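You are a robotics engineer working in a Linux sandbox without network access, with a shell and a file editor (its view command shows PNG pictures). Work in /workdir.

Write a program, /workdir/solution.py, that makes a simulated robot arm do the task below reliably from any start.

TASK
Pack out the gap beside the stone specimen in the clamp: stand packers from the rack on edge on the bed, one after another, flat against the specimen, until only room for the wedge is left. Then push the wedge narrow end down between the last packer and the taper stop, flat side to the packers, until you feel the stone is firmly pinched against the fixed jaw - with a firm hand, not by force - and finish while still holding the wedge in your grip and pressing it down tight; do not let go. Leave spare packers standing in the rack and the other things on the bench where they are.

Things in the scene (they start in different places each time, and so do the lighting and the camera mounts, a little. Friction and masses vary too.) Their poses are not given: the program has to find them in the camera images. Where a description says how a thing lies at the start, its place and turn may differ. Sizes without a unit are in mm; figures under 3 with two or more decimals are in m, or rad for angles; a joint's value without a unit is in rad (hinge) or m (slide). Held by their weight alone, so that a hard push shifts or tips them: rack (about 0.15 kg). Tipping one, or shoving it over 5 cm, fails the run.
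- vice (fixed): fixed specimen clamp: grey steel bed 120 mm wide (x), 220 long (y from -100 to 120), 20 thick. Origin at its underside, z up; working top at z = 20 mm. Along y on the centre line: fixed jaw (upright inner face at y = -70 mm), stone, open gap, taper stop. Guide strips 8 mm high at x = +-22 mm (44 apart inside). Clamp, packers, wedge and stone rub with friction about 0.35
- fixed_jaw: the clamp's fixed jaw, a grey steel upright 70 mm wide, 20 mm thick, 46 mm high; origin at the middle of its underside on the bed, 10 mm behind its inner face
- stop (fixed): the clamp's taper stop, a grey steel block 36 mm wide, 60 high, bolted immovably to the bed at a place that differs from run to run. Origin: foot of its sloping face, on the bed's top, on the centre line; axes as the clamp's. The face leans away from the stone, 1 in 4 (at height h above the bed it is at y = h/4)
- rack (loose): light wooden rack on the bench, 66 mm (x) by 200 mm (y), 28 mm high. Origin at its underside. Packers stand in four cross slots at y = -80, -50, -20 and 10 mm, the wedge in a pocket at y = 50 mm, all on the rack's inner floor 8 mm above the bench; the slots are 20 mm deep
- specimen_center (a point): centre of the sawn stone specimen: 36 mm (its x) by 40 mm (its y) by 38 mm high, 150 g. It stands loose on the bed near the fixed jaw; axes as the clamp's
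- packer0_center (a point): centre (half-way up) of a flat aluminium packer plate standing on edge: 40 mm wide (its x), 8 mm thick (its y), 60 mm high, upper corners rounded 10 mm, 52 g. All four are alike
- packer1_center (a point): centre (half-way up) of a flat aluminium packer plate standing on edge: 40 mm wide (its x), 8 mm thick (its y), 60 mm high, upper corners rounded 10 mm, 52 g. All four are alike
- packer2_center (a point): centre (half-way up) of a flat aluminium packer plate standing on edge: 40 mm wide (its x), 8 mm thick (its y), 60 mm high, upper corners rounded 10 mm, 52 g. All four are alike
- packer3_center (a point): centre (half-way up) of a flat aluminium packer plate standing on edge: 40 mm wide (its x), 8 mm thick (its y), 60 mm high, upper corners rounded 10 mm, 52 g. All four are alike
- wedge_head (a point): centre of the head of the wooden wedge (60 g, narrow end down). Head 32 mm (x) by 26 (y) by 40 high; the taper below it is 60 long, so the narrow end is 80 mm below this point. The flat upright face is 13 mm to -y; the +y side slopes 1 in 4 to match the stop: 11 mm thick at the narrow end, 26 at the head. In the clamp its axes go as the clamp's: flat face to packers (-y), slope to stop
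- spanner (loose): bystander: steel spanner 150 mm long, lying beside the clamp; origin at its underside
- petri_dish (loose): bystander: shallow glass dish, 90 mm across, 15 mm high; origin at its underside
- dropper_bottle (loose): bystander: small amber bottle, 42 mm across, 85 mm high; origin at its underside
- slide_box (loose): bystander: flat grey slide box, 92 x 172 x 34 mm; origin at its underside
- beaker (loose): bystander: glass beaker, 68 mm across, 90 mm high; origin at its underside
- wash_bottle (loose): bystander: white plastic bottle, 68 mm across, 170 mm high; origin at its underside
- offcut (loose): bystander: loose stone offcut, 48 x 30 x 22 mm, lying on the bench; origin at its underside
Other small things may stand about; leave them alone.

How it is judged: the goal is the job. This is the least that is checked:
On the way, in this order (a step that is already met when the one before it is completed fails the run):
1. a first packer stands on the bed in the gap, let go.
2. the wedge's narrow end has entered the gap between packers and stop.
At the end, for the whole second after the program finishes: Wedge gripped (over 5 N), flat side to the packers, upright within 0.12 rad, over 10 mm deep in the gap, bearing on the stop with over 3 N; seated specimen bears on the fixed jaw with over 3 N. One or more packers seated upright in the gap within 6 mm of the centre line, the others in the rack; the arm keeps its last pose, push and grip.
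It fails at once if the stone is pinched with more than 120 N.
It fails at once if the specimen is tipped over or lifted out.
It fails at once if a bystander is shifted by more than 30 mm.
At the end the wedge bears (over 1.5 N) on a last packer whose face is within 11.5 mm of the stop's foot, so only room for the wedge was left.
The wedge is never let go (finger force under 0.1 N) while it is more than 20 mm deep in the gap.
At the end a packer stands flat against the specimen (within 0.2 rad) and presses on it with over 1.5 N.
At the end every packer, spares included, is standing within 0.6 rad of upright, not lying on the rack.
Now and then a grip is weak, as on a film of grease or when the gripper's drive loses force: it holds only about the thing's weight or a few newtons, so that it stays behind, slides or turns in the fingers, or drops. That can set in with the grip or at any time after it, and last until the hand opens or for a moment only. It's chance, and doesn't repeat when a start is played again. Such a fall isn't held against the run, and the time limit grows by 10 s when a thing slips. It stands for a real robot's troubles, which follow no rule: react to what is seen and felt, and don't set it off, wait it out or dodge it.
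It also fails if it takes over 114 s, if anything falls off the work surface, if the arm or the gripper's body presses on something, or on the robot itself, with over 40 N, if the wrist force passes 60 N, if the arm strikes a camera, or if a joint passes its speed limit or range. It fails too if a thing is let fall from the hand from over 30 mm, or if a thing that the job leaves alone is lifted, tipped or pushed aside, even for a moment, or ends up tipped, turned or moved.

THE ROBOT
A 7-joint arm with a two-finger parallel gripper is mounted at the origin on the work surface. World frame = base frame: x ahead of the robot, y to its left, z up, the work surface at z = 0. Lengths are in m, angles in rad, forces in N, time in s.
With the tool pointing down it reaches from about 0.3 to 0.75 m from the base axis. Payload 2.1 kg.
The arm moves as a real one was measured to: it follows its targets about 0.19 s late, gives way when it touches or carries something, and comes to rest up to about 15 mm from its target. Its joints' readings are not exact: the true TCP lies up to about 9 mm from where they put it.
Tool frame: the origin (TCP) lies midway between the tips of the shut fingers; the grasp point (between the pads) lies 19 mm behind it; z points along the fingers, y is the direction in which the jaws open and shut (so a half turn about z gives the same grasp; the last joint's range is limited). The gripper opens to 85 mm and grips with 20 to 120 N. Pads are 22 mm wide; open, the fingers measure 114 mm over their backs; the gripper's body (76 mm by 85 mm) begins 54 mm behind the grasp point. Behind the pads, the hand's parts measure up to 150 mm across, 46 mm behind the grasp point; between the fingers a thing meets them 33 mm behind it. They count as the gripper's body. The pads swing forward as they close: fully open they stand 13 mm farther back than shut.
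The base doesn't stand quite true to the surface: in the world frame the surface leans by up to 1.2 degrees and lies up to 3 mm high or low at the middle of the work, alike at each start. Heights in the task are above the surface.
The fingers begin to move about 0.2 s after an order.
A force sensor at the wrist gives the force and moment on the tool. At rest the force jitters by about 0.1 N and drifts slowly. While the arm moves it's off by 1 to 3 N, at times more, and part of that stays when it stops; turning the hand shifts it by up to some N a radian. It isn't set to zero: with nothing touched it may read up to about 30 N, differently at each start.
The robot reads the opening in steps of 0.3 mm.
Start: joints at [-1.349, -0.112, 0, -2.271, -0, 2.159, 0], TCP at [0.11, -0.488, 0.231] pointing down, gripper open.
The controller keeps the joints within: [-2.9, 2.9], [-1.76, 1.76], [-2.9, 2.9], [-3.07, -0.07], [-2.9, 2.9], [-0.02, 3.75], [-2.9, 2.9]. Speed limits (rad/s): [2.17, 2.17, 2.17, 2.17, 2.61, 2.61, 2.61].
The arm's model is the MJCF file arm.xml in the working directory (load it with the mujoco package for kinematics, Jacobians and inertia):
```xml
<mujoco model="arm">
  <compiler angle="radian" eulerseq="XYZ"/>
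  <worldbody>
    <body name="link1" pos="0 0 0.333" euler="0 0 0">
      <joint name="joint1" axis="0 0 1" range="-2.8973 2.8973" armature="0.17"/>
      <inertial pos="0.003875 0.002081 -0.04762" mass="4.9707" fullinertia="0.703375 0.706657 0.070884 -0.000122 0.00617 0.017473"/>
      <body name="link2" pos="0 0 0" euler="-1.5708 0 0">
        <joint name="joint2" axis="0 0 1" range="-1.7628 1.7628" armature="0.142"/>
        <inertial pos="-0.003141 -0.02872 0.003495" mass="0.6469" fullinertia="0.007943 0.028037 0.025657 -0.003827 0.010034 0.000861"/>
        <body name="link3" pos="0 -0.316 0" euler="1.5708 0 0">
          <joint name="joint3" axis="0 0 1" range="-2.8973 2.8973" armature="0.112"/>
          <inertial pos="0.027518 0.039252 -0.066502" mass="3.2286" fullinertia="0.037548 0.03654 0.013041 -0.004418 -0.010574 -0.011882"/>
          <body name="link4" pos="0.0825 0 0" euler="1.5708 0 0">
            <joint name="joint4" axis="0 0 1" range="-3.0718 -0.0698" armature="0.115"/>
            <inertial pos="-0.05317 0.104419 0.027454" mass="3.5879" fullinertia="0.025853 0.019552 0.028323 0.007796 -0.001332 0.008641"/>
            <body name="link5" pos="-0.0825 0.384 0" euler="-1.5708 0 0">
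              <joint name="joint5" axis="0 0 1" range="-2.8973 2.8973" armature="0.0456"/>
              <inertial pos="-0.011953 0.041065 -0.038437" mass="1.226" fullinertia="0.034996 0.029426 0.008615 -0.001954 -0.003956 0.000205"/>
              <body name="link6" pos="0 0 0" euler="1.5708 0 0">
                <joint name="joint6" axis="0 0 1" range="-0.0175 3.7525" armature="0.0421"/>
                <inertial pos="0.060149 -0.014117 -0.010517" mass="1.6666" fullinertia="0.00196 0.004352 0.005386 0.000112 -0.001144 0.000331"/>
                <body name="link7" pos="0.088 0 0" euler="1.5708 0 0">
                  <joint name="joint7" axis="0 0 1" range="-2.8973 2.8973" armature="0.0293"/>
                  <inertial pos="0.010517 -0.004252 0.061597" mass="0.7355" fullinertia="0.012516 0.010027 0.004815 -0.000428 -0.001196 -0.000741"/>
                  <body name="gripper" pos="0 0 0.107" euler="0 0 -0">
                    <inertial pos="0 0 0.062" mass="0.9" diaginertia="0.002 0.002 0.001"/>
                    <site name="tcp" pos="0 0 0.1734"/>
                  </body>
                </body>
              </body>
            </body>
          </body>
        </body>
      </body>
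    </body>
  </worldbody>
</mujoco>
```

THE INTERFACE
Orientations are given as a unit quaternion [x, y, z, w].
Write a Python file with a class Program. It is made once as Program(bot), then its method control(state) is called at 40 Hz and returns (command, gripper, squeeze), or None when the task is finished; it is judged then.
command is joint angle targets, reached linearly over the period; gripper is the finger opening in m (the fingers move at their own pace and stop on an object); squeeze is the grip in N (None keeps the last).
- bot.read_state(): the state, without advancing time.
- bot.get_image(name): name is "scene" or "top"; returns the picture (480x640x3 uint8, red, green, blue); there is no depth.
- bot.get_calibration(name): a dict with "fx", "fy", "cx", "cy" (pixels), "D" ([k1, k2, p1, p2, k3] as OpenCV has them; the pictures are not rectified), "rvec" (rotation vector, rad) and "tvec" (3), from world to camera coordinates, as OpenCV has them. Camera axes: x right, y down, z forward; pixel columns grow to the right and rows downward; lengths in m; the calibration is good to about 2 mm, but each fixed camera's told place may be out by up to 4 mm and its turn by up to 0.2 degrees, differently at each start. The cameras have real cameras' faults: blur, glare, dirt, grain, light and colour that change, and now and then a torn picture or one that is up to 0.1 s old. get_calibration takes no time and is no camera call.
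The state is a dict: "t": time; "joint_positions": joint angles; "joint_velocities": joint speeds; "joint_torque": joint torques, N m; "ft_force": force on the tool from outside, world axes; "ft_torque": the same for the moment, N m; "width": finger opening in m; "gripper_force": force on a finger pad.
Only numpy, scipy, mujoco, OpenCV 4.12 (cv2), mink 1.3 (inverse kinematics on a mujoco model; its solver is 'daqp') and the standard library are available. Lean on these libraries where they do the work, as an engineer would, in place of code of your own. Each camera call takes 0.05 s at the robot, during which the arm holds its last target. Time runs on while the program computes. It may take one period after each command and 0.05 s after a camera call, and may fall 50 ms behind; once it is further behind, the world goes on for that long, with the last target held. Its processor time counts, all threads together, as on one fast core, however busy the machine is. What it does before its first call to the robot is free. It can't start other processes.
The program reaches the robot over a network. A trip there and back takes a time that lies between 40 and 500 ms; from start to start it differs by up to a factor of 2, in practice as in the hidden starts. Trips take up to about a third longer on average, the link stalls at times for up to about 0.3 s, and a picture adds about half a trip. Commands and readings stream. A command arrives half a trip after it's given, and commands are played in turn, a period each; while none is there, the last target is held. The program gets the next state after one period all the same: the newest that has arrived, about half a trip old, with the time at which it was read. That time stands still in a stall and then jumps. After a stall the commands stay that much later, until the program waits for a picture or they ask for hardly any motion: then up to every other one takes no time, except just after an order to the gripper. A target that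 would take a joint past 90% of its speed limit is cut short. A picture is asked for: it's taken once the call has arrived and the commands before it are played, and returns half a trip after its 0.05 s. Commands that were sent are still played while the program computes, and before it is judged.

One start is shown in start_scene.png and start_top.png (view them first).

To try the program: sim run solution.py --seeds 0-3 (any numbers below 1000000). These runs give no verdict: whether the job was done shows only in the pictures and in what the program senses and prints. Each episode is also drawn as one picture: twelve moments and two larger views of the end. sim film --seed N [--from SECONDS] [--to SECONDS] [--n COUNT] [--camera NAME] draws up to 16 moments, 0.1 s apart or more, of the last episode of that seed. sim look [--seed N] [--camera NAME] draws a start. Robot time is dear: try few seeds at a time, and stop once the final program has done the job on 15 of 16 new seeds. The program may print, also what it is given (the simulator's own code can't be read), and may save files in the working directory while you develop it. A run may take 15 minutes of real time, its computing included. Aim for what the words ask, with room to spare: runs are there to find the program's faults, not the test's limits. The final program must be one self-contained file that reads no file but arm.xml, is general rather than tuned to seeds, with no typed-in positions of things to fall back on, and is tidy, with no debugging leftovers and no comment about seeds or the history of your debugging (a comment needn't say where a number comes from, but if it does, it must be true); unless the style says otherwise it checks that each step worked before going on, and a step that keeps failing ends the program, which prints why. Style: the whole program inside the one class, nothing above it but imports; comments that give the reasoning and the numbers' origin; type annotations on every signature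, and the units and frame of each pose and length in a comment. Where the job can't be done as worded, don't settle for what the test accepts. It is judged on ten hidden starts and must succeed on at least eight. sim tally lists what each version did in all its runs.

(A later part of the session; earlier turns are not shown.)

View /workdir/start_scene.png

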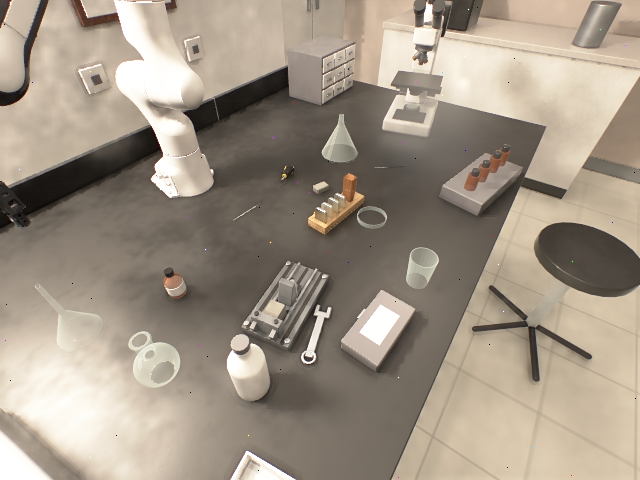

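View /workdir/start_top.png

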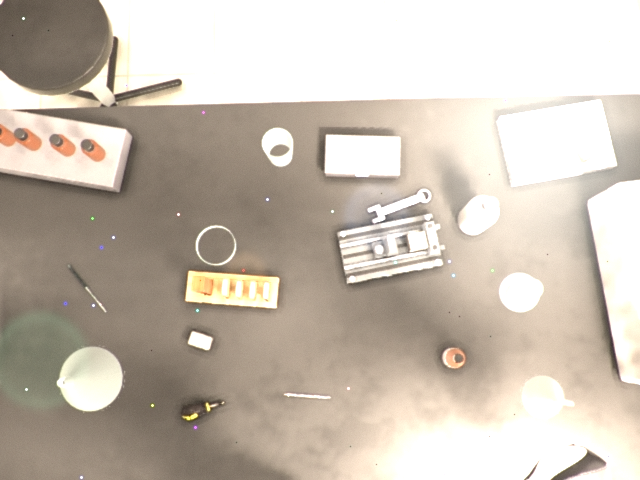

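```bash
cd /workdir; sed -i 's/> 0.85 \* self.PRESS and self.still()/> 0.85 * self.PRESS and self.still(0.5)/' solution.py; mkdir -p dev/old; mv dev/logs/* dev/old/; bash dev/go.sh 4-11
```

```text
seed 4: ran (75.3 s, 2.22 s of it while the program computed)
  peaks (forces smoothed over 0.04 s; joint_speed as a share of its limit): {'wrist_N': 21.3, 'joint_speed': 0.59}
  printed:
       0.0 s  clamp at [567.61 -99.62  -0.08], rack at [554.71 188.19   0.08], gap 28.7 mm
      16.3 s  clamp felt [ 8.6 -4.5  0.5] mm from where it was seen
      16.3 s  gap 29.3 mm by touch: 3 packer(s)
      28.2 s  packer 1 stands, [ 0.1 -0.6  0.6] mm from the expected place
      40.6 s  packer 2 stands, [ 0.3 -0.1  0.3] mm from the expected place
      51.7 s  the packer is not seated: gripping it again where it is
      57.7 s  packer 3 stands, [ 0.1 -1.   0.7] mm from the expected place
      73.7 s  pressing with 21.8 N, finger force 62 N, narrow end at [-0.3  6.1 43.1] mm, expected at z = 42.7
      73.7 s  done: the stone is pinched
    log 06124
seed 5: ran (65.91 s, 2.12 s of it while the program computed)
  peaks (forces smoothed over 0.04 s; joint_speed as a share of its limit): {'wrist_N': 20.34, 'joint_speed': 0.59}
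  printed:
       0.0 s  clamp at [ 542.12 -207.39   -0.15], rack at [451.81 145.01   0.28], gap 21.2 mm
      17.8 s  clamp felt [ 4.8 -7.1  0.7] mm from where it was seen
      17.8 s  gap 20.8 mm by touch: 2 packer(s)
      22.4 s  weak grip (slid 1.6 mm, finger force 19 N): gripping again
      32.6 s  packer 1 stands, [-0.4 -2.5  0.2] mm from the expected place
      37.7 s  weak grip (slid 0.5 mm, finger force 31 N): gripping again
      47.6 s  packer 2 stands, [ 0.1  0.1 -0.1] mm from the expected place
      64.3 s  pressing with 20.0 N, finger force 62 N, narrow end at [-0.1 -2.4 44.7] mm, expected at z = 44.7
      64.3 s  done: the stone is pinched
    log 01145
seed 6: ran (65.71 s, 1.52 s of it while the program computed)
  peaks (forces smoothed over 0.04 s; joint_speed as a share of its limit): {'wrist_N': 21.31, 'joint_speed': 0.58}
  printed:
       0.0 s  clamp at [ 474.87 -182.27   -0.08], rack at [506.5  270.78   0.29], gap 25.6 mm
      17.9 s  clamp felt [ 4.8 -4.1  0.5] mm from where it was seen
      17.9 s  gap 26.0 mm by touch: 2 packer(s)
      31.4 s  packer 1 stands, [-0.3 -0.4  0.5] mm from the expected place
      45.6 s  packer 2 stands, [ 0.1  0.  -0.1] mm from the expected place
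      64.1 s  pressing with 21.2 N, finger force 64 N, narrow end at [-0.  -0.9 25.2] mm, expected at z = 24.0
      64.1 s  done: the stone is pinched
    log 02652
seed 7: ran (77.26 s, 1.97 s of it while the program computed)
  peaks (forces smoothed over 0.04 s; joint_speed as a share of its limit): {'wrist_N': 23.81, 'joint_speed': 0.59}
  printed:
       0.0 s  clamp at [ 595.34 -151.     -0.19], rack at [491.37 120.41  -0.03], gap 30.1 mm
      16.8 s  clamp felt [ 5.5 -5.2  0.7] mm from where it was seen
      16.8 s  gap 30.7 mm by touch: 3 packer(s)
      29.2 s  packer 1 stands, [-0.1 -3.1  0.5] mm from the expected place
      34.0 s  weak grip (slid 0.7 mm, finger force 31 N): gripping again
      43.4 s  packer 2 stands, [-0.   0.3  0.2] mm from the expected place
      56.0 s  packer 3 stands, [ 0.1 -0.   0. ] mm from the expected place
      61.9 s  weak grip (slid 0.1 mm, finger force 43 N): gripping again
      75.7 s  pressing with 24.6 N, finger force 64 N, narrow end at [-1.3  4.7 37.1] mm, expected at z = 37.2
      75.7 s  done: the stone is pinched
    log 01447
seed 8: ran (57.72 s, 1.68 s of it while the program computed)
  peaks (forces smoothed over 0.04 s; joint_speed as a share of its limit): {'wrist_N': 21.95, 'joint_speed': 0.56}
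  printed:
       0.0 s  clamp at [ 446.48 -210.25    0.2 ], rack at [499.44  76.55  -0.19], gap 20.0 mm
      17.2 s  clamp felt [ 2.  -3.6  0.6] mm from where it was seen
      17.2 s  gap 21.0 mm by touch: 2 packer(s)
      28.9 s  packer 1 stands, [ 0.  -3.2  1.2] mm from the expected place
      40.2 s  packer 2 stands, [0.5 0.1 0.6] mm from the expected place
      56.2 s  pressing with 19.7 N, finger force 62 N, narrow end at [-0.1 -1.4 44.3] mm, expected at z = 43.9
      56.2 s  done: the stone is pinched
    log 00123
seed 9: ran (77.86 s, 1.48 s of it while the program computed)
  peaks (forces smoothed over 0.04 s; joint_speed as a share of its limit): {'wrist_N': 23.16, 'joint_speed': 0.5}
  printed:
       0.0 s  clamp at [ 480.61 -262.66    0.19], rack at [554.76 199.97   0.2 ], gap 32.0 mm
      17.7 s  clamp felt [ 0.5 -8.8  0.7] mm from where it was seen
      17.7 s  gap 31.4 mm by touch: 3 packer(s)
      31.2 s  packer 1 stands, [ 0.3 -3.6  0.4] mm from the expected place
      44.6 s  packer 2 stands, [ 0.1 -0.1  0.4] mm from the expected place
      58.7 s  packer 3 stands, [ 0.3 -0.2  0.4] mm from the expected place
      76.3 s  pressing with 23.6 N, finger force 62 N, narrow end at [ 0.2  6.3 34.3] mm, expected at z = 34.6
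      76.3 s  done: the stone is pinched
    log 02669
seed 10: ran (49.98 s, 1.23 s of it while the program computed)
  peaks (forces smoothed over 0.04 s; joint_speed as a share of its limit): {'wrist_N': 20.22, 'joint_speed': 0.62}
  printed:
       0.0 s  clamp at [ 599.58 -172.95   -0.25], rack at [552.54 269.69   0.15], gap 15.6 mm
      18.0 s  clamp felt [ 4.1 -6.6  0.7] mm from where it was seen
      18.0 s  gap 16.0 mm by touch: 1 packer(s)
      31.1 s  packer 1 stands, [-0.1 -2.9  0.8] mm from the expected place
      48.4 s  pressing with 20.4 N, finger force 62 N, narrow end at [ -0.1 -10.2  32.7] mm, expected at z = 32.2
      48.4 s  done: the stone is pinched
    log 01763
seed 11: ran (72.62 s, 1.63 s of it while the program computed)
  peaks (forces smoothed over 0.04 s; joint_speed as a share of its limit): {'wrist_N': 20.33, 'joint_speed': 0.63}
  printed:
       0.0 s  clamp at [ 586.29 -264.68   -0.33], rack at [437.21  98.65  -0.13], gap 32.9 mm
      15.4 s  clamp felt [ 7.6 -5.8  0.8] mm from where it was seen
      15.4 s  gap 31.7 mm by touch: 3 packer(s)
      28.9 s  packer 1 stands, [-0.5 -2.2  0.5] mm from the expected place
      41.1 s  packer 2 stands, [-0.2 -0.3  0.1] mm from the expected place
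      53.6 s  packer 3 stands, [-0.2 -0.1 -0.1] mm from the expected place
      71.1 s  pressing with 20.2 N, finger force 62 N, narrow end at [-0.5  6.3 33.4] mm, expected at z = 33.2
      71.1 s  done: the stone is pinched
    log 04032
seed 4 drawn, picture: /workdir/pics/film_31_4.png
seed 5 drawn, picture: /workdir/pics/film_31_5.png
seed 6 drawn, picture: /workdir/pics/film_31_6.png
seed 7 drawn, picture: /workdir/pics/film_31_7.png
seed 8 drawn, picture: /workdir/pics/film_31_8.png
seed 9 drawn, picture: /workdir/pics/film_31_9.png
seed 10 drawn, picture: /workdir/pics/film_31_10.png
seed 11 drawn, picture: /workdir/pics/film_31_11.png
8 run
```

```bash
cd /workdir; python dev/show.py 06124 44 60; python - <<'E'
import cv2,numpy as np
ims=[cv2.imread('pics/film_31_%d.png'%k)[675:] for k in range(4,12)]
cv2.imwrite('/tmp/b.png',np.vstack([np.hstack([cv2.resize(x[130:400,120:440],None,fx=1.4,fy=1.4,interpolation=2) if j==0 else cv2.resize(x[110:335,760:1060],(504,378),interpolation=2) for x in ims[i:i+2] for j in(0,1)]) for i in range(0,8,2)]))
from scipy.spatial.transform import Rotation as R
D=np.array([[463.6,-144.7,590,113,-.28,2.6,-6.8,-.1],[455.7,-94.7,639,160,.17,7.4,-9.8,1.0],[504,-175.6,427,254,.1,-.4,-6.7,-4.1],[465,-179,621,185,.17,3.5,-3.8,-.8],
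[567.6,-99.6,554.7,188,.08,8.6,-4.5,-.6],[542,-207,452,145,.28,4.8,-7.1,-2.5],[475,-182,506,271,.29,4.8,-4.1,-.4],[595,-151,491,120,-.03,5.5,-5.2,-3.1],[446,-210,499,76.5,-.19,2,-3.6,-3.2],[481,-263,555,200,.2,.5,-8.8,-3.6],[600,-173,552,270,.15,4.1,-6.6,-2.9],[586,-265,437,99,-.13,7.6,-5.8,-2.2]])
rot=lambda a:np.array([[np.cos(a),-np.sin(a)],[np.sin(a),np.cos(a)]])
a1=np.arctan2(D[:,1],D[:,0]);a2=np.arctan2(D[:,3],D[:,2])
loc=np.array([rot(-a)@e for a,e in zip(a1,D[:,5:7])]); print(loc.round(1).T,loc.mean(0),loc.std(0))
for m in (loc.mean(0),):
  res=[]
  for d,A,B in zip(D,a1,a2):
    old=rot(.75*(B-A))@d[5:7]; new=d[5:7]+(rot(B)-rot(A))@m
    res.append((d[7]+(rot(-d[4])@(new-old))[1],(rot(-d[4])@(new-old))[0],np.hypot(*d[2:4])-np.hypot(*d[:2])))
  print(np.round(res,1).T)
E
```

View /tmp/a.png

View /tmp/b.png

```text
[[ 4.5  9.2  1.8  4.6  9.2  7.   5.9  6.6  3.3  4.7  5.8  9.3]
 [-5.7 -8.1 -6.5 -2.3 -2.9 -4.9 -2.1 -3.7 -2.4 -7.5 -5.2 -2.2]] [ 6.00970129 -4.45527159] [2.30692859 2.06771839]
[[   1.3    0.9    0.3    0.6   -1.    -1.9    0.5   -2.5   -1.    -0.8
    -1.5   -2.7]
 [  -0.3   -0.9   -0.5    1.9    0.9    0.4    2.2    0.7    1.3   -0.5
     0.2    1.5]
 [ 115.1  193.3  -36.9  149.7    9.4 -105.5   65.3 -108.4   11.9   41.7
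    -9.9 -195.1]]
```

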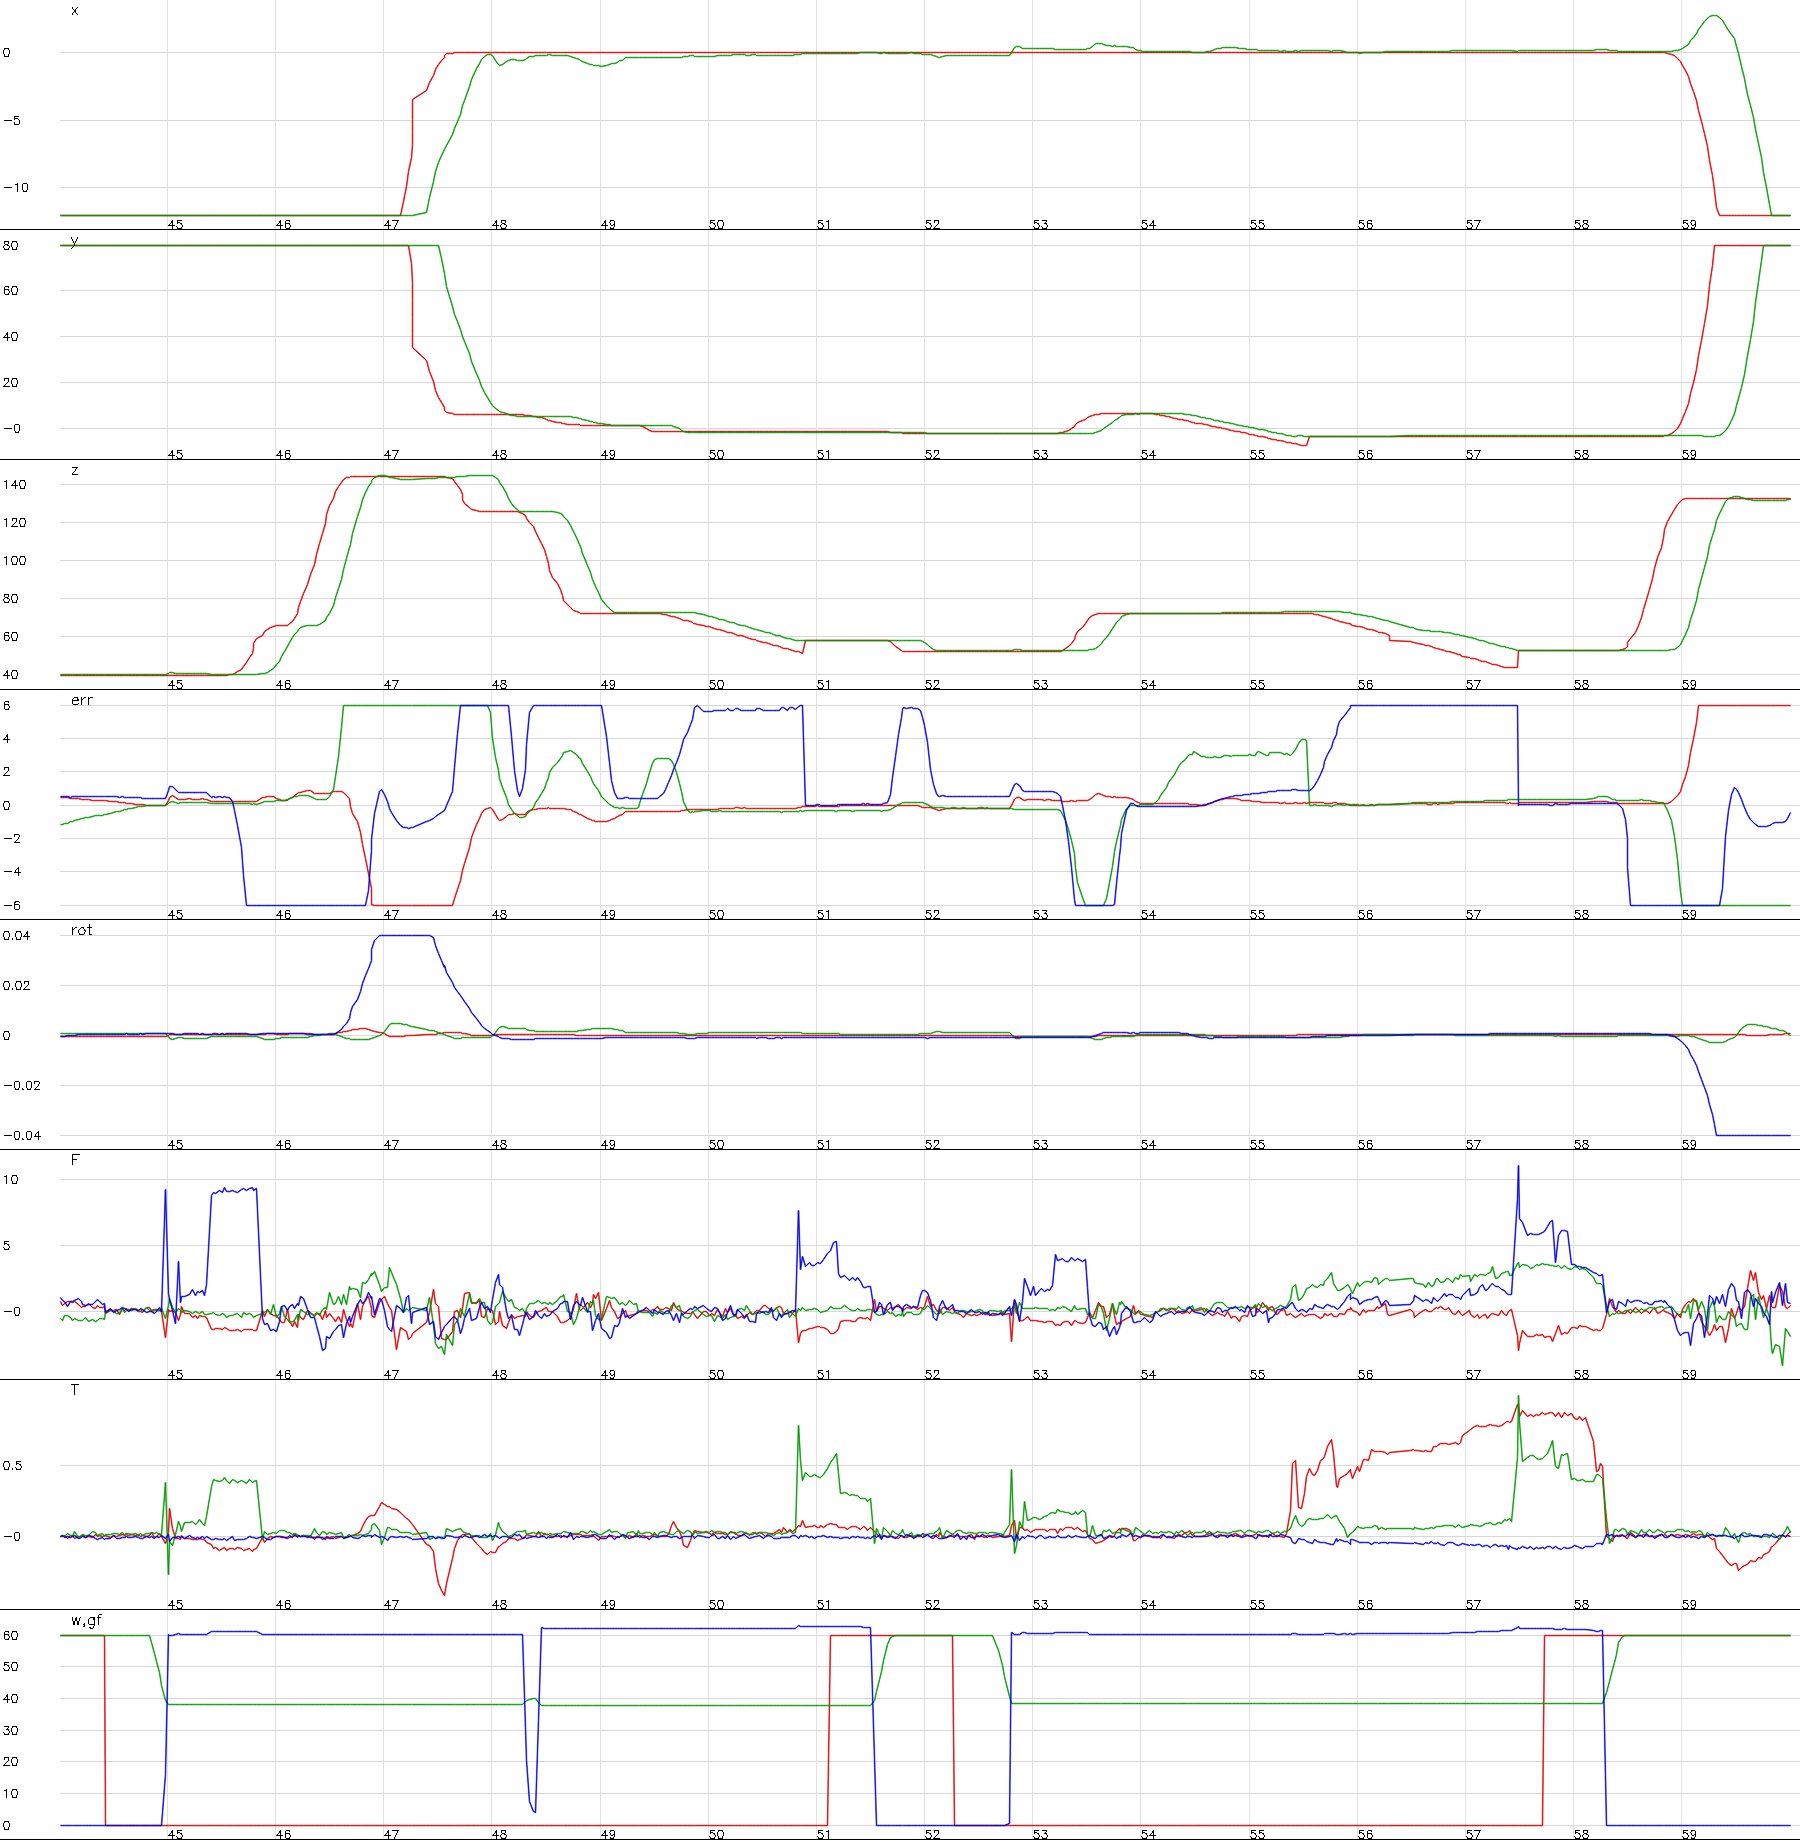

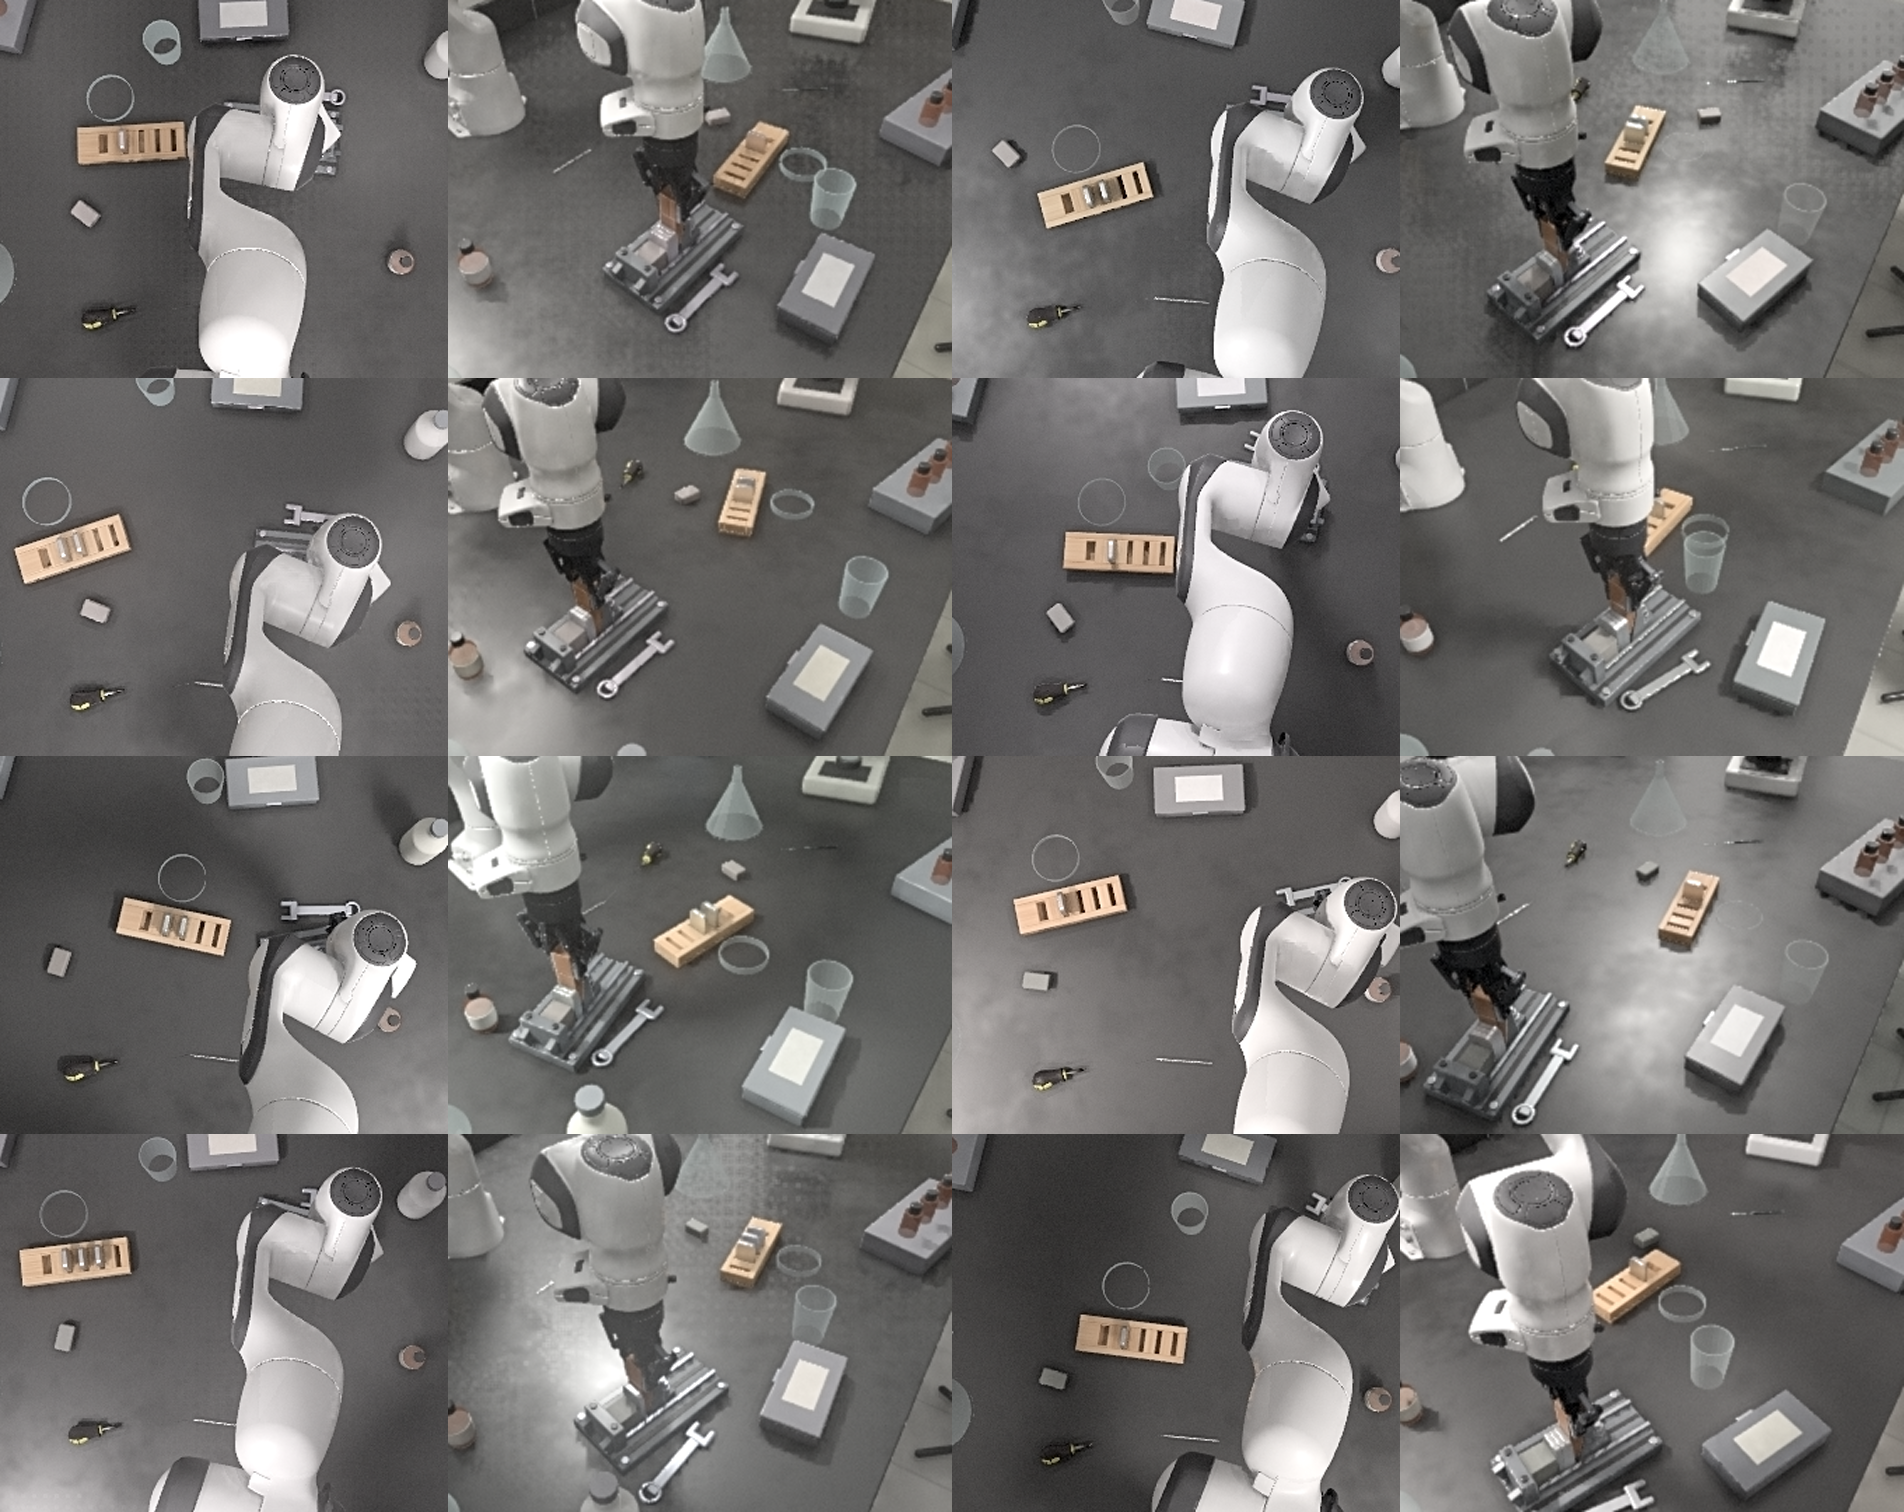

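```bash
cd /workdir; python - <<'E'
s=open('solution.py').read()
def rep(a,b):
    global s
    assert a in s,a
    s=s.replace(a,b)
rep('''    # The bench in the world: z = BENCH_Z + BENCH_SLOPE . (x - 500, y), mm.
    BENCH_Z = 1.3
    BENCH_SLOPE = np.array([-0.013, 0.005])
''','''    # The cell's standing errors, measured by touch. They only shorten the search by touch.
    # The bench in the world: z = BENCH_Z + BENCH_SLOPE . (x - 500, y), mm.
    BENCH_Z = 1.9
    BENCH_SLOPE = np.array([-0.013, 0.005])
    # Where the joints' readings put a point less where it is, mm (outward, to the left) at
    # 550 mm from the base's axis, and the change for each mm of reach.
    ARM_ERROR, ARM_ERROR_RATE = np.array([6.7, -4.5]), np.array([0.0, 0.01])
''')
a=s.index("    # Things are held by their side edges"); b=s.index("    CARRY =")
s=s[:a]+'''    # Things are held by their side edges, so that no finger comes between them. Their -y face
    # lies this far (mm) from the TCP, which keeps the 22 mm pads clear of what already stands.
    PACKER_BACK, WEDGE_BACK = 12.5, 13.0
    PACKER_HOLD = 27.0  # TCP above its lower edge, mm: 7 clear of the rack, 23 of pad below the rounded corners
'''+s[b:]
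rep('''        clamp, back = self.clamp, self.PACKER_BACK
        hold = self.PACKER_HOLD if self.placed else self.FIRST_HOLD
''','''        clamp, hold, back = self.clamp, self.PACKER_HOLD, self.PACKER_BACK
''')
rep("self.stand_packer(hold, offset)","self.stand_packer(offset)"); rep("def stand_packer(self, hold: float, offset","def stand_packer(self, offset")
rep('''        stands. The TCP is `hold` mm above its lower edge; `offset` is the hand's miss when it took
        the packer (mm, rack frame; None if it was taken elsewhere)."""
        clamp = self.clamp
''','''        stands. `offset` is the hand's miss when it took the packer (mm, rack frame; None if elsewhere)."""
        clamp, hold = self.clamp, self.PACKER_HOLD
''')
rep("else 4.5  # of","else 3.5  # of")
a=s.index("        # The rack is out by about as much."); b=s.index("    def take(")
s=s[:a]+'''        error = clamp[:3, 3] - seen  # mostly the cameras' doing, so the rack is out by as much
        self.rack[:3, 3] += error
        self.say(f"clamp felt {error.round(1)} mm from where it was seen")

'''+s[b:]
a=s.index("    def locate("); b=s.index("    # ------------------------------------------------------------------ the job")
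s=s[:a]+'''    def locate(self, views: list[View], model: Model, shapes: list[list[float]]) -> list[Fit]:
        """A thing's fit in each of the two views, starting from the best of `shapes` (mm). The search
        is made in the first view, and in the second too if glare has spoilt either fit."""
        middling = np.array(shapes[len(shapes) // 2], float)
        pairs = []
        for lead in (0, 1):
            for place in self.search(views[lead], model(middling)):
                place = self.fit(views[lead], model, np.r_[place, middling], 5, 4, range(3))[0][:3]
                start = max((self.fit(views[lead], model, np.r_[place, shape], 0) for shape in shapes), key=lambda f: f[1])
                first = self.fit(views[lead], model, start[0], 6)
                second = self.fit(views[1 - lead], model, first[0], 5, 5)  # the cameras differ by up to 5 pixels
                pairs.append([second, first] if lead else [first, second])
            best = max(pairs, key=lambda pair: pair[0][1] + pair[1][1])
            if min(best[0][1], best[1][1]) > self.GOOD_FIT:
                break
        return best

    def as_arm_sees(self, numbers: np.ndarray) -> np.ndarray:
        """The frame of a thing seen at numbers = (x mm, y mm, turn, ...), world, as the joints' readings have it."""
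        reach = np.hypot(*numbers[:2])
        outward = numbers[:2] / reach
        out, left = self.ARM_ERROR + self.ARM_ERROR_RATE * (reach - 550)
        return self.bench_frame([*(numbers[:2] + out * outward + left * outward[::-1] * [-1, 1]), numbers[2]])

    def look(self) -> None:
        """Sets the clamp's and the rack's frames, and the y of the stop's foot (mm, clamp frame)."""
        for _ in range(3):
            views = [self.photograph("top", 2), self.photograph("scene", 2)]
            things = [self.locate(views, self.clamp_model, [[y, 0, -48] for y in range(-21, 13, 3)]),  # 1 to 4 packers
                      self.locate(views, self.rack_model, [[self.WEDGE_FLAT, self.WEDGE_FLAT]])]
            good = np.array([[quality > self.GOOD_FIT for _, quality in fits] for fits in things])
            if good.any(axis=1).all():
                break
        else:
            raise RuntimeError("cannot make out the clamp and the rack")
        # Where possible both things take the same mix of cameras, so that a camera's error is
        # common to them and goes when the clamp is touched. The top camera's pixels are the finer.
        if good.all(axis=0).any():
            good &= good.all(axis=0)
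        clamp, rack = (np.average([numbers for numbers, _ in fits], axis=0, weights=usable * [3, 1])
                       for fits, usable in zip(things, good))
        self.clamp, self.rack, self.stop = self.as_arm_sees(clamp), self.as_arm_sees(rack), clamp[3]
        self.say(f"clamp at {clamp[:3].round(2)}, rack at {rack[:3].round(2)}, gap {self.stop - self.STONE_FACE:.1f} mm")

'''+s[b:]
rep('''    View = tuple[np.ndarray, dict]  # picture and its calibration

    DT = 0.025
''','''    View = tuple[np.ndarray, dict]  # picture and its calibration
    Fit = tuple[np.ndarray, float]  # x mm, y mm, turn (world), shape numbers; share of detail explained

    DT = 0.025  # control period, s
    GOOD_FIT = 0.55  # right fits were seen to explain 0.6 to 0.9 of a picture's detail
''')
rep("free: Optional[Sequence[int]] = None) -> tuple[np.ndarray, float]:","free: Optional[Sequence[int]] = None) -> Fit:")
rep('''for shape = (y of the wedge's flat side at its foot and at its top), mm, rack frame."""''','''for shape = (y of the wedge's flat side at its foot and at its top), mm,
        rack frame: the wedge leans a little in its pocket."""''')

# drops over the gap
rep('''        self.faltered = False  # whether the finger force has sagged during this grip
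''','''        self.faltered = False  # whether the finger force has sagged during this grip
        self.last_held = np.zeros(3)  # the TCP when a thing was last felt in the fingers, clamp frame, mm
''')
rep('''        self.faltered |= self.loaded and state["gripper_force"] < 0.75 * self.squeeze
''','''        if self.loaded:
            self.faltered |= state["gripper_force"] < 0.75 * self.squeeze
            if state["gripper_force"] > 1 and self.width() > self.WEDGE_WIDE - 3:
                self.last_held = self.at(self.clamp)
''')
rep('''    def travel(self''','''    def lost_in_gap(self) -> bool:
        """Whether the thing that has left the fingers did so over the gap (20 mm either way)."""
        return bool(np.abs(self.last_held[:2] - [0, self.face() + 20]).max() < 20)

    def travel(self''')
a=s.index("    def bring_packer"); b=s.index("    def stand_packer")
s=s[:a]+'''    def bring_packer(self, slot: float) -> Steps:
        """Moves the packer in the slot at y = `slot` (mm, rack frame) into the gap; returns False if it is lost."""
        clamp, hold, back = self.clamp, self.PACKER_HOLD, self.PACKER_BACK
        y = self.face() + back
        for _ in range(3):
            offset = yield from self.fetch(slot - self.THICK / 2 + back, hold, self.PACKER_WIDE, self.PACKER_TALL, 8.0)
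            if offset is None:
                self.say(f"no packer in the slot at y = {slot:.0f} mm")
                return False
            yield from self.travel(clamp, y + 8, self.STOP_TOP + 18 + hold, self.CARRY + hold)
            yield from self.wait(1.0, lambda: np.linalg.norm(self.goal[:3, 3] - self.tcp[:3, 3]) < 4)
            if self.holding(self.PACKER_WIDE) or self.lost_in_gap():
                break
            self.say("the packer has left the fingers: trying its slot again")
            yield from self.release()
        else:
            raise RuntimeError("the packer keeps staying behind")

        for _ in range(4):
            standing = self.holding(self.PACKER_WIDE) and (yield from self.stand_packer(offset))
            yield from self.release()
            if standing:
                self.placed += 1
                return True
            self.say("the packer is not seated: gripping it again where it is")
            offset = None
            yield from self.move(clamp, [0, y, self.BED + hold], pace=0.6)
            if (yield from self.take(clamp, y, self.BED + hold, self.PACKER_WIDE, 4.0)) is None:
                raise RuntimeError("the packer has fallen out of reach")
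        raise RuntimeError("the packer does not stand flat")

'''+s[b:]
a=s.index("        for slot in self.SLOTS:  # from the end"); b=s.index("    def choose_hand")
s=s[:a]+'''        lost = 0
        for slot in self.SLOTS:  # from the end, so that no packer stands on the pads' -y side
            if self.placed < needed and not (yield from self.bring_packer(slot)):
                lost += 1
        if self.placed < needed:
            raise RuntimeError("out of packers")
        yield from self.bring_wedge()
        self.say(f"the stone is pinched, but {lost} packer(s) lie where they fell" if lost else "done: the stone is pinched")

'''+s[b:]
s=s[:s.index("    def bring_wedge")]+'''    def bring_wedge(self) -> Steps:
        """Takes the wedge, enters it and presses it home."""
        clamp, back = self.clamp, self.WEDGE_BACK
        seat = self.BED + (self.NARROW_END - (self.stop - self.face())) / self.TAPER  # z of the narrow end when tight
        # Held deep, so that the palm soon backs it up should it slide, but with the fingertips
        # still 4 mm above the stop and the packers when it is home.
        hold = max(self.WEDGE_TALL - self.PALM + 5, self.STOP_TOP + 4 - seat)
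        mouth = (self.face() + self.slope(self.STOP_TOP) - self.NARROW_END) / 2 + back  # y of the TCP for mid-gap
        for _ in range(3):
            offset = yield from self.fetch(self.WEDGE_FLAT + back, hold, self.WEDGE_WIDE, self.WEDGE_TALL, 10.0)
            if offset is None:
                raise RuntimeError("the wedge is not in its pocket")
            yield from self.travel(clamp, mouth, self.STOP_TOP + 14 + hold, self.CARRY + hold)
            yield from self.settle(1.5)
            entered = self.holding(self.WEDGE_WIDE) and (yield from self.enter_wedge(mouth, hold))
            # Once deep it may not be let go, so a failing drive has to be caught before.
            if entered and self.state["gripper_force"] > 7:
                yield from self.ride_stop(hold, seat)
            elif self.holding(self.WEDGE_WIDE):
                self.say("the wedge does not enter in a sound grip: taking it afresh from its pocket")
                yield from self.travel(self.rack, self.WEDGE_FLAT + back + offset[1], self.FLOOR + hold + 40, self.CARRY + hold)
                yield from self.settle()
                yield from self.touch(self.rack, [0, 0, -1], 46, 20, 2.5)
                yield from self.release()
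                continue
            if self.holding(self.WEDGE_WIDE):
                break
            yield from self.release()
            if self.lost_in_gap():
                self.say("the wedge has dropped into the gap: gripping it there")
                yield from self.move(clamp, [0, self.face() + back, seat + hold + 3], pace=0.5)
                if (yield from self.take(clamp, self.face() + back, seat + hold + 3, self.WEDGE_WIDE, 0.0)) is None:
                    raise RuntimeError("the wedge has fallen out of reach")
                break
            self.say("the wedge has left the fingers: trying its pocket again")
        else:
            raise RuntimeError("the wedge cannot be brought into the gap")
        yield from self.press_wedge(hold, seat)

    def enter_wedge(self, y: float, hold: float) -> Steps:
        """Lowers the narrow end 13 mm into the gap, with the TCP at about y (mm, clamp frame) and
        `hold` mm above that end. Returns whether it went in."""
        clamp, inside = self.clamp, self.STOP_TOP - 13 + hold
        for aside in (0.0, 3.5, -3.5, 7.0):  # the mouth leaves 3 to 7 mm either side
            if aside:
                self.say("the wedge is blocked at the mouth: trying beside it")
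                height = self.at(clamp)[2] + 5
                yield from self.move(clamp, [0, self.aim(clamp)[1], height], [0, y + aside, height])
                yield from self.settle(1.5)
            if (yield from self.touch(clamp, [0, 0, -1], self.aim(clamp)[2] - inside, 25, 2.5)) is None:
                return True
        return False

    def ride_stop(self, hold: float, seat: float) -> Steps:
        """Slides the wedge down the stop until it bites: leaning on the packers above the stone's top
        would tip them. The TCP is `hold` mm above the narrow end, due at z = `seat` (mm, clamp frame)."""
        clamp = self.clamp
        z = self.aim(clamp)[2] - hold
        riding = self.slope(z) - self.NARROW_END + self.WEDGE_BACK
        if self.faltered or (yield from self.touch(clamp, [0, 1, 0], riding - self.aim(clamp)[1] + 5, 9, 1.3, 0.8)) is None:
            yield from self.move(clamp, [0, riding, z + hold])
        yield from self.touch(clamp, [0, -self.TAPER, -1], z - seat + 14, 20, 4.0)

    def press_wedge(self, hold: float, seat: float) -> Steps:
        """Presses until the wedge bears PRESS newtons and sinks no farther, and leaves the push on.
        The TCP is `hold` mm above the narrow end, due at z = `seat` (mm, clamp frame)."""
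        clamp, effort = self.clamp, 4.0  # N
        for squeeze in (self.SQUEEZE, 20.0):  # if it stops high it may sit askew, and a light grip lets it turn
            self.squeeze, tight = squeeze, 0.0  # N, s
            for _ in range(round(7 / self.DT)):
                # The joints' friction takes some newtons of the effort, so the wrist's reading sets it.
                effort = min(effort + self.DT * min(1.2 * (self.PRESS - self.felt(clamp)[2]), 12), 1.5 * self.PRESS)
                self.push = -effort * clamp[:3, 2]
                follow = (self.at(clamp) - self.aim(clamp)) * [0, 1, 1]  # so that the push alone sets the force
                self.relax(0.05 * clamp[:3, :3] @ follow)
                firm = self.felt(clamp)[2] > 0.85 * self.PRESS and self.still(0.5)
                tight = tight + self.DT if firm else max(0.0, tight - 2 * self.DT)
                if tight > 0.8:
                    break
                yield
            else:
                raise RuntimeError("the wedge does not come tight")
            end = self.at(clamp, hold)
            if end[2] < seat + 6:
                break
        self.say(f"pressing with {self.felt(clamp)[2]:.1f} N, finger force {self.state['gripper_force']:.0f} N, "
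                 f"narrow end at z = {end[2]:.1f} mm, due at {seat:.1f}")
        if not self.holding(self.WEDGE_WIDE) or self.state["gripper_force"] < 5:
            raise RuntimeError("the grip on the wedge has failed, and it may not be let go")
        # The hand may have slid down to the palm, or after a slip hold the wedge higher up.
        lowest = seat - (self.PALM - (self.WEDGE_TALL - hold)) - 6
        if not lowest < end[2] < seat + (25 if self.faltered else 10):
            raise RuntimeError("the wedge is tight at a depth that does not fit the gap")
'''
open('solution.py','w').write(s)

s=open('dev/mock.py').read()
s=s.replace("r.normal(0,[1.2,1.8,.01])","r.normal(0,[1.2,1.1,.01])"); open('dev/mock.py','w').write(s)
s=open('dev/vtest.py').read()
s=s.replace("solution.Program.run=","l0=solution.Program.locate\ndef loc(s,*a):\n    r=l0(s,*a); s.seen=(getattr(s,'seen',[])+[r])[-2:]; return r\nsolution.Program.locate=loc\nsolution.Program.run=").replace("f[-7:-4]","f[-9:-4]"); open('dev/vtest.py','w').write(s)
s=open('dev/wrap.py').read()
s=s.replace("            name=","            for n in('top','scene'): s.pics.append((st['t'],n,s.real.get_image(n)))\n            name="); open('dev/wrap.py','w').write(s)
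s=open('dev/capture.py').read()
s=s.replace("range(3)","range(2)").replace("        print(st, ts, d['top_cal'], d['scene_cal'])\n",""); open('dev/capture.py','w').write(s)
E
sim run dev/capture.py --seeds 100-123 | tail -1; export OMP_NUM_THREADS=1 OPENBLAS_NUM_THREADS=1; python dev/vtest.py 'dev/cap/*.pkl'
```

```text
24 run
18336 2.5s [ 530.6  -169.12   -0.32   -5.27   -1.37  -47.2 ] [ 4.8   6.18 -7.61 -0.26  3.71 -1.64] [0.81 0.67] | [483.84 165.33   0.05  36.23  46.07] [ 5.51  5.78 -4.25  5.62  0.59] [0.84 0.79]
18334 2.2s [ 453.49 -179.81   -0.14   -8.5    -0.21  -47.26] [-4.84 -5.18  1.3  -0.12  1.98 -1.98] [0.81 0.81] | [418.93 145.2    0.03  39.92  45.38] [-5.2  -4.98  0.04  3.42  2.15] [0.87 0.85]
18335 2.4s [ 439.38 -110.36    0.25  -15.46   -0.39  -47.59] [  2.04 -15.52  -1.94  -1.64   2.02  -3.18] [0.81 0.75] | [582.09 332.28   0.28  41.1   45.98] [  1.04 -22.13  -2.06  -1.89  -0.96] [0.89 0.87]
18333 2.4s [559.57 -64.66   0.06   0.48  -1.75 -47.04] [ 3.03 -1.61  3.37 -0.32  1.37 -1.63] [0.83 0.76] | [517.76 226.3   -0.28  31.36  49.34] [ 3.66 -2.19  4.07  8.92 -3.72] [0.9  0.78]
19185 2.3s [550.19 -55.51  -0.26  -3.54   0.17 -48.73] [ 9.2  -4.17 -3.64  0.88  0.45 -1.17] [0.85 0.8 ] | [527.47 304.07   0.2   39.87  48.94] [10.93 -7.57  0.73  7.17 -4.37] [0.85 0.81]
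19188 2.3s [ 444.74 -141.44    0.    -12.68   -0.14  -47.57] [-9.45 -8.55  2.69 -0.45  1.36 -2.32] [0.86 0.73] | [638.86 133.79  -0.14  39.39  47.91] [-8.86 -6.27  1.62  5.21 -0.84] [0.64 0.86]
19195 2.3s [ 478.11 -124.15    0.16  -15.09   -0.26  -48.84] [ 5.71  0.24  0.38 -2.38  3.59 -1.27] [0.84 0.79] | [451.93 168.65  -0.24  42.28  45.42] [ 5.56 -2.16  6.2   2.34 -0.43] [0.93 0.78]
19191 2.2s [ 509.46 -206.81   -0.02  -13.53   -1.53  -47.48] [-0.57 -0.06  3.21 -0.87  1.1  -3.07] [0.87 0.8 ] | [516.13 172.53  -0.21  40.55  46.09] [-0.83  1.16  4.62 -0.2  -0.01] [0.84 0.82]
20042 2.3s [ 484.61 -153.23   -0.1   -15.33    0.02  -47.86] [ 0.08  0.75 -6.79 -1.08  3.22 -2.53] [0.85 0.73] | [487.36 169.9   -0.23  42.14  46.25] [ 0.28 -0.71 -2.49  1.92 -0.14] [0.9  0.81]
20045 2.4s [447.31 -25.03  -0.24  -7.05   0.68 -47.68] [ 4.75  9.18  0.02  0.22  0.96 -0.88] [0.86 0.76] | [507.45 293.28  -0.15  37.18  48.19] [ 5.38  8.38  2.    5.86 -1.45] [0.86 0.8 ]
20048 2.3s [ 624.05 -179.29    0.     -0.08    0.46  -47.47] [13.73 -5.58 -5.62 -1.56  1.79 -1.73] [0.84 0.76] | [527.41 197.53   0.08  35.77  48.  ] [17.09 -9.11 -5.41  6.25 -4.73] [0.89 0.85]
20051 2.4s [ 420.09 -134.65    0.11  -14.77    1.54  -47.51] [ 1.15  3.6   3.76 -1.46  0.93 -2.77] [0.82 0.72] | [478.26 268.96  -0.05  33.51  47.82] [ 0.03  1.47 10.44  9.9  -1.  ] [0.88 0.78]
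20897 2.5s [ 471.39 -289.5     0.08    2.43   -2.34  -48.92] [-4.   -2.11 -2.69 -0.95  1.59 -2.07] [0.82 0.75] | [475.81 209.54  -0.21  43.25  38.66] [-5.02 -4.54  2.1  -0.26  6.93] [0.92 0.74]
20894 3.0s [521.01 -94.48   0.3  -12.15  -1.13 -48.26] [ 3.7  -8.   -1.89 -1.21 -0.6  -2.25] [0.8  0.78] | [571.77 206.94  -0.19  41.83  46.62] [  2.88 -10.36   4.48   2.78  -0.22] [0.86 0.85]
20903 2.7s [ 526.75 -182.9     0.23  -14.97   -0.73  -49.05] [ 5.12 -7.88 -2.88 -1.24  0.38 -1.91] [0.82 0.8 ] | [493.23  67.79  -0.22  41.06  46.49] [  4.6  -10.46   7.05   2.05  -0.62] [0.86 0.78]
20900 2.5s [ 506.27 -243.97    0.14   -3.05    0.16  -46.46] [ 2.06  8.56 -0.59 -0.76  0.15 -3.15] [0.87 0.67] | [503.94  67.62  -0.2   38.    46.29] [ 1.02 10.07 -3.88  4.28  2.06] [0.86 0.71]
21758 2.7s [ 556.28 -216.03    0.31   -5.08   -0.11  -47.77] [ 5.25 -4.54 -1.73 -0.99  1.26 -2.58] [0.86 0.66] | [585.59  75.43   0.26  39.69  45.  ] [ 5.65 -6.    3.61  7.02 -0.06] [0.85 0.79]
21761 2.5s [ 487.18 -173.75   -0.1   -11.     -0.59  -48.08] [ 1.76 -6.73  1.81 -0.79  1.53 -2.61] [0.85 0.79] | [498.8  139.76   0.23  33.71  49.06] [ 1.19 -6.57  1.7   5.42 -2.38] [0.88 0.85]
21764 2.7s [ 639.96 -156.99   -0.2   -16.27    2.01  -47.54] [ 0.22 -7.08  3.4  -0.61  0.95 -2.13] [0.84 0.66] | [456.62 328.67  -0.04  41.13  44.96] [  2.69 -14.85  17.24   0.23   0.52] [0.68 0.72]
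21767 2.4s [ 621.98 -226.51   -0.25  -15.8    -2.11  -47.55] [ 1.01 -9.9  -3.27 -1.9   0.56 -1.85] [0.82 0.81] | [504.08 189.25   0.1   41.74  45.74] [  0.6  -11.87  -2.98   4.16   0.32] [0.92 0.86]
22605 2.2s [415.5  -70.97   0.03 -10.5   -0.31 -47.64] [ 5.89  5.66 -1.64 -0.92  0.31 -2.22] [0.81 0.73] | [560.65 288.13  -0.11  42.55  46.84] [ 4.87  4.77 -0.22  3.22 -0.39] [0.85 0.87]
22602 2.3s [550.22 -40.63   0.15  -5.87  -0.04 -47.26] [ 1.75  0.44 -4.02 -1.09  0.05 -1.64] [0.79 0.79] | [481.81 334.4   -0.02  40.9   45.14] [ 2.92 -3.46  5.93  2.84  0.93] [0.9 0.8]
22608 2.5s [ 588.57 -220.42   -0.06   -2.16   -0.12  -47.17] [ 8.53 -2.41  2.22 -1.17  0.57 -2.09] [0.86 0.77] | [525.31 121.36   0.11  41.93  45.98] [ 8.22 -3.67  3.04 -0.13 -1.51] [0.84 0.88]
22611 2.6s [ 560.68 -193.33   -0.22   -1.04   -1.2   -47.34] [-1.91 -5.28 -4.12 -0.18  1.34 -2.23] [0.8  0.65] | [508.67  70.86  -0.17  41.05  45.85] [-1.34 -4.19 -3.53  2.12  0.27] [0.86 0.81]
ap/s0 2.6s [ 465.12 -144.36   -0.34    1.25   -0.23  -47.09] [-5.92 -1.95  1.09 -0.01  0.74 -1.98] [0.83 0.64] | [591.34 113.16  -0.28  40.15  45.52] [-5.33 -1.25  9.84  2.72  2.17] [0.83 0.7 ]
ap/s1 2.4s [454.11 -92.3    0.31  -8.23  -1.   -46.44] [ 6.58 -9.87 -4.47 -1.82  1.5  -5.03] [0.83 0.75] | [637.33 162.96   0.17  40.46  45.35] [  5.91 -12.8   -1.27   9.2    1.25] [0.87 0.87]
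p/s10 2.4s [ 598.49 -173.31   -0.25  -14.53   -1.13  -47.35] [ 4.4   1.19 -0.39  0.38  2.73 -1.49] [0.8  0.69] | [551.88 269.34   0.15  36.16  46.43] [2.84 0.14 6.63 2.44 0.84] [0.84 0.81]
p/s11 2.5s [ 585.14 -263.84   -0.33    3.99    2.71  -45.83] [ 4.55 -3.42 -2.61 -3.76 -4.06 -1.58] [0.75 0.73] | [436.38  99.7   -0.13  41.96  45.06] [ 3.57 -5.29  0.41  1.77  1.28] [0.92 0.7 ]
ap/s2 2.2s [ 505.23 -174.99   -0.29   -2.18   -2.12  -48.04] [-3.68 -1.75  1.65 -0.88  0.94 -2.01] [0.84 0.77] | [428.28 254.32   0.1   41.46  46.05] [-3.96 -1.88 -0.8   3.88  0.94] [0.84 0.83]
ap/s3 2.4s [ 464.5  -179.      0.05  -12.24   -0.92  -47.16] [ 1.83 -0.08  0.6  -1.35  0.72 -2.54] [0.86 0.66] | [620.66 185.8    0.17  39.94  46.21] [ 1.26 -3.12  0.09 -5.52 -0.7 ] [0.74 0.87]
ap/s4 2.3s [567.12 -99.96  -0.08  -1.61  -0.91 -47.02] [ 1.96  1.03  4.33 -0.03  0.77 -2.36] [0.8  0.78] | [554.62 187.5    0.07  40.32  45.84] [0.36 1.44 4.44 2.11 1.  ] [0.91 0.82]
ap/s5 2.7s [ 541.22 -206.46   -0.15   -8.49   -2.17  -47.85] [ 3.64 -3.83  5.63 -1.35  1.2  -3.09] [0.86 0.66] | [451.49 146.24   0.28  32.99  46.86] [ 1.48 -5.62  2.3   6.72 -0.95] [0.83 0.83]
ap/s6 2.7s [ 474.01 -182.54   -0.08   -4.45   -1.31  -48.21] [ 3.66  0.95 -4.9  -0.9   2.02 -1.61] [0.83 0.75] | [505.66 270.47   0.29  43.47  45.63] [ 3.59 -0.18 -0.72  1.99  0.48] [0.91 0.88]
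ap/s7 2.7s [ 594.74 -151.09   -0.19    0.32    1.96  -47.26] [ 2.32 -0.19 -5.46 -0.56  0.14 -2.2 ] [0.82 0.7 ] | [490.99 120.09  -0.03  42.83  46.09] [ 1.2   0.45  2.    2.24 -0.37] [0.86 0.86]
ap/s8 2.4s [ 444.44 -209.53    0.2    -9.58   -1.19  -48.42] [ 8.52 -2.51 -1.91 -2.38  1.   -2.35] [0.84 0.73] | [497.23  77.81  -0.19  37.15  47.31] [ 9.05 -5.82  0.27  3.55 -2.96] [0.92 0.72]
ap/s9 2.5s [ 481.96 -262.23    0.19    2.43    0.83  -46.75] [-5.03 -1.7   3.62 -1.78  1.58 -3.8 ] [0.87 0.82] | [556.55 200.18   0.2   33.97  46.82] [-6.72 -1.27  7.56  7.59  0.33] [0.79 0.79]
```

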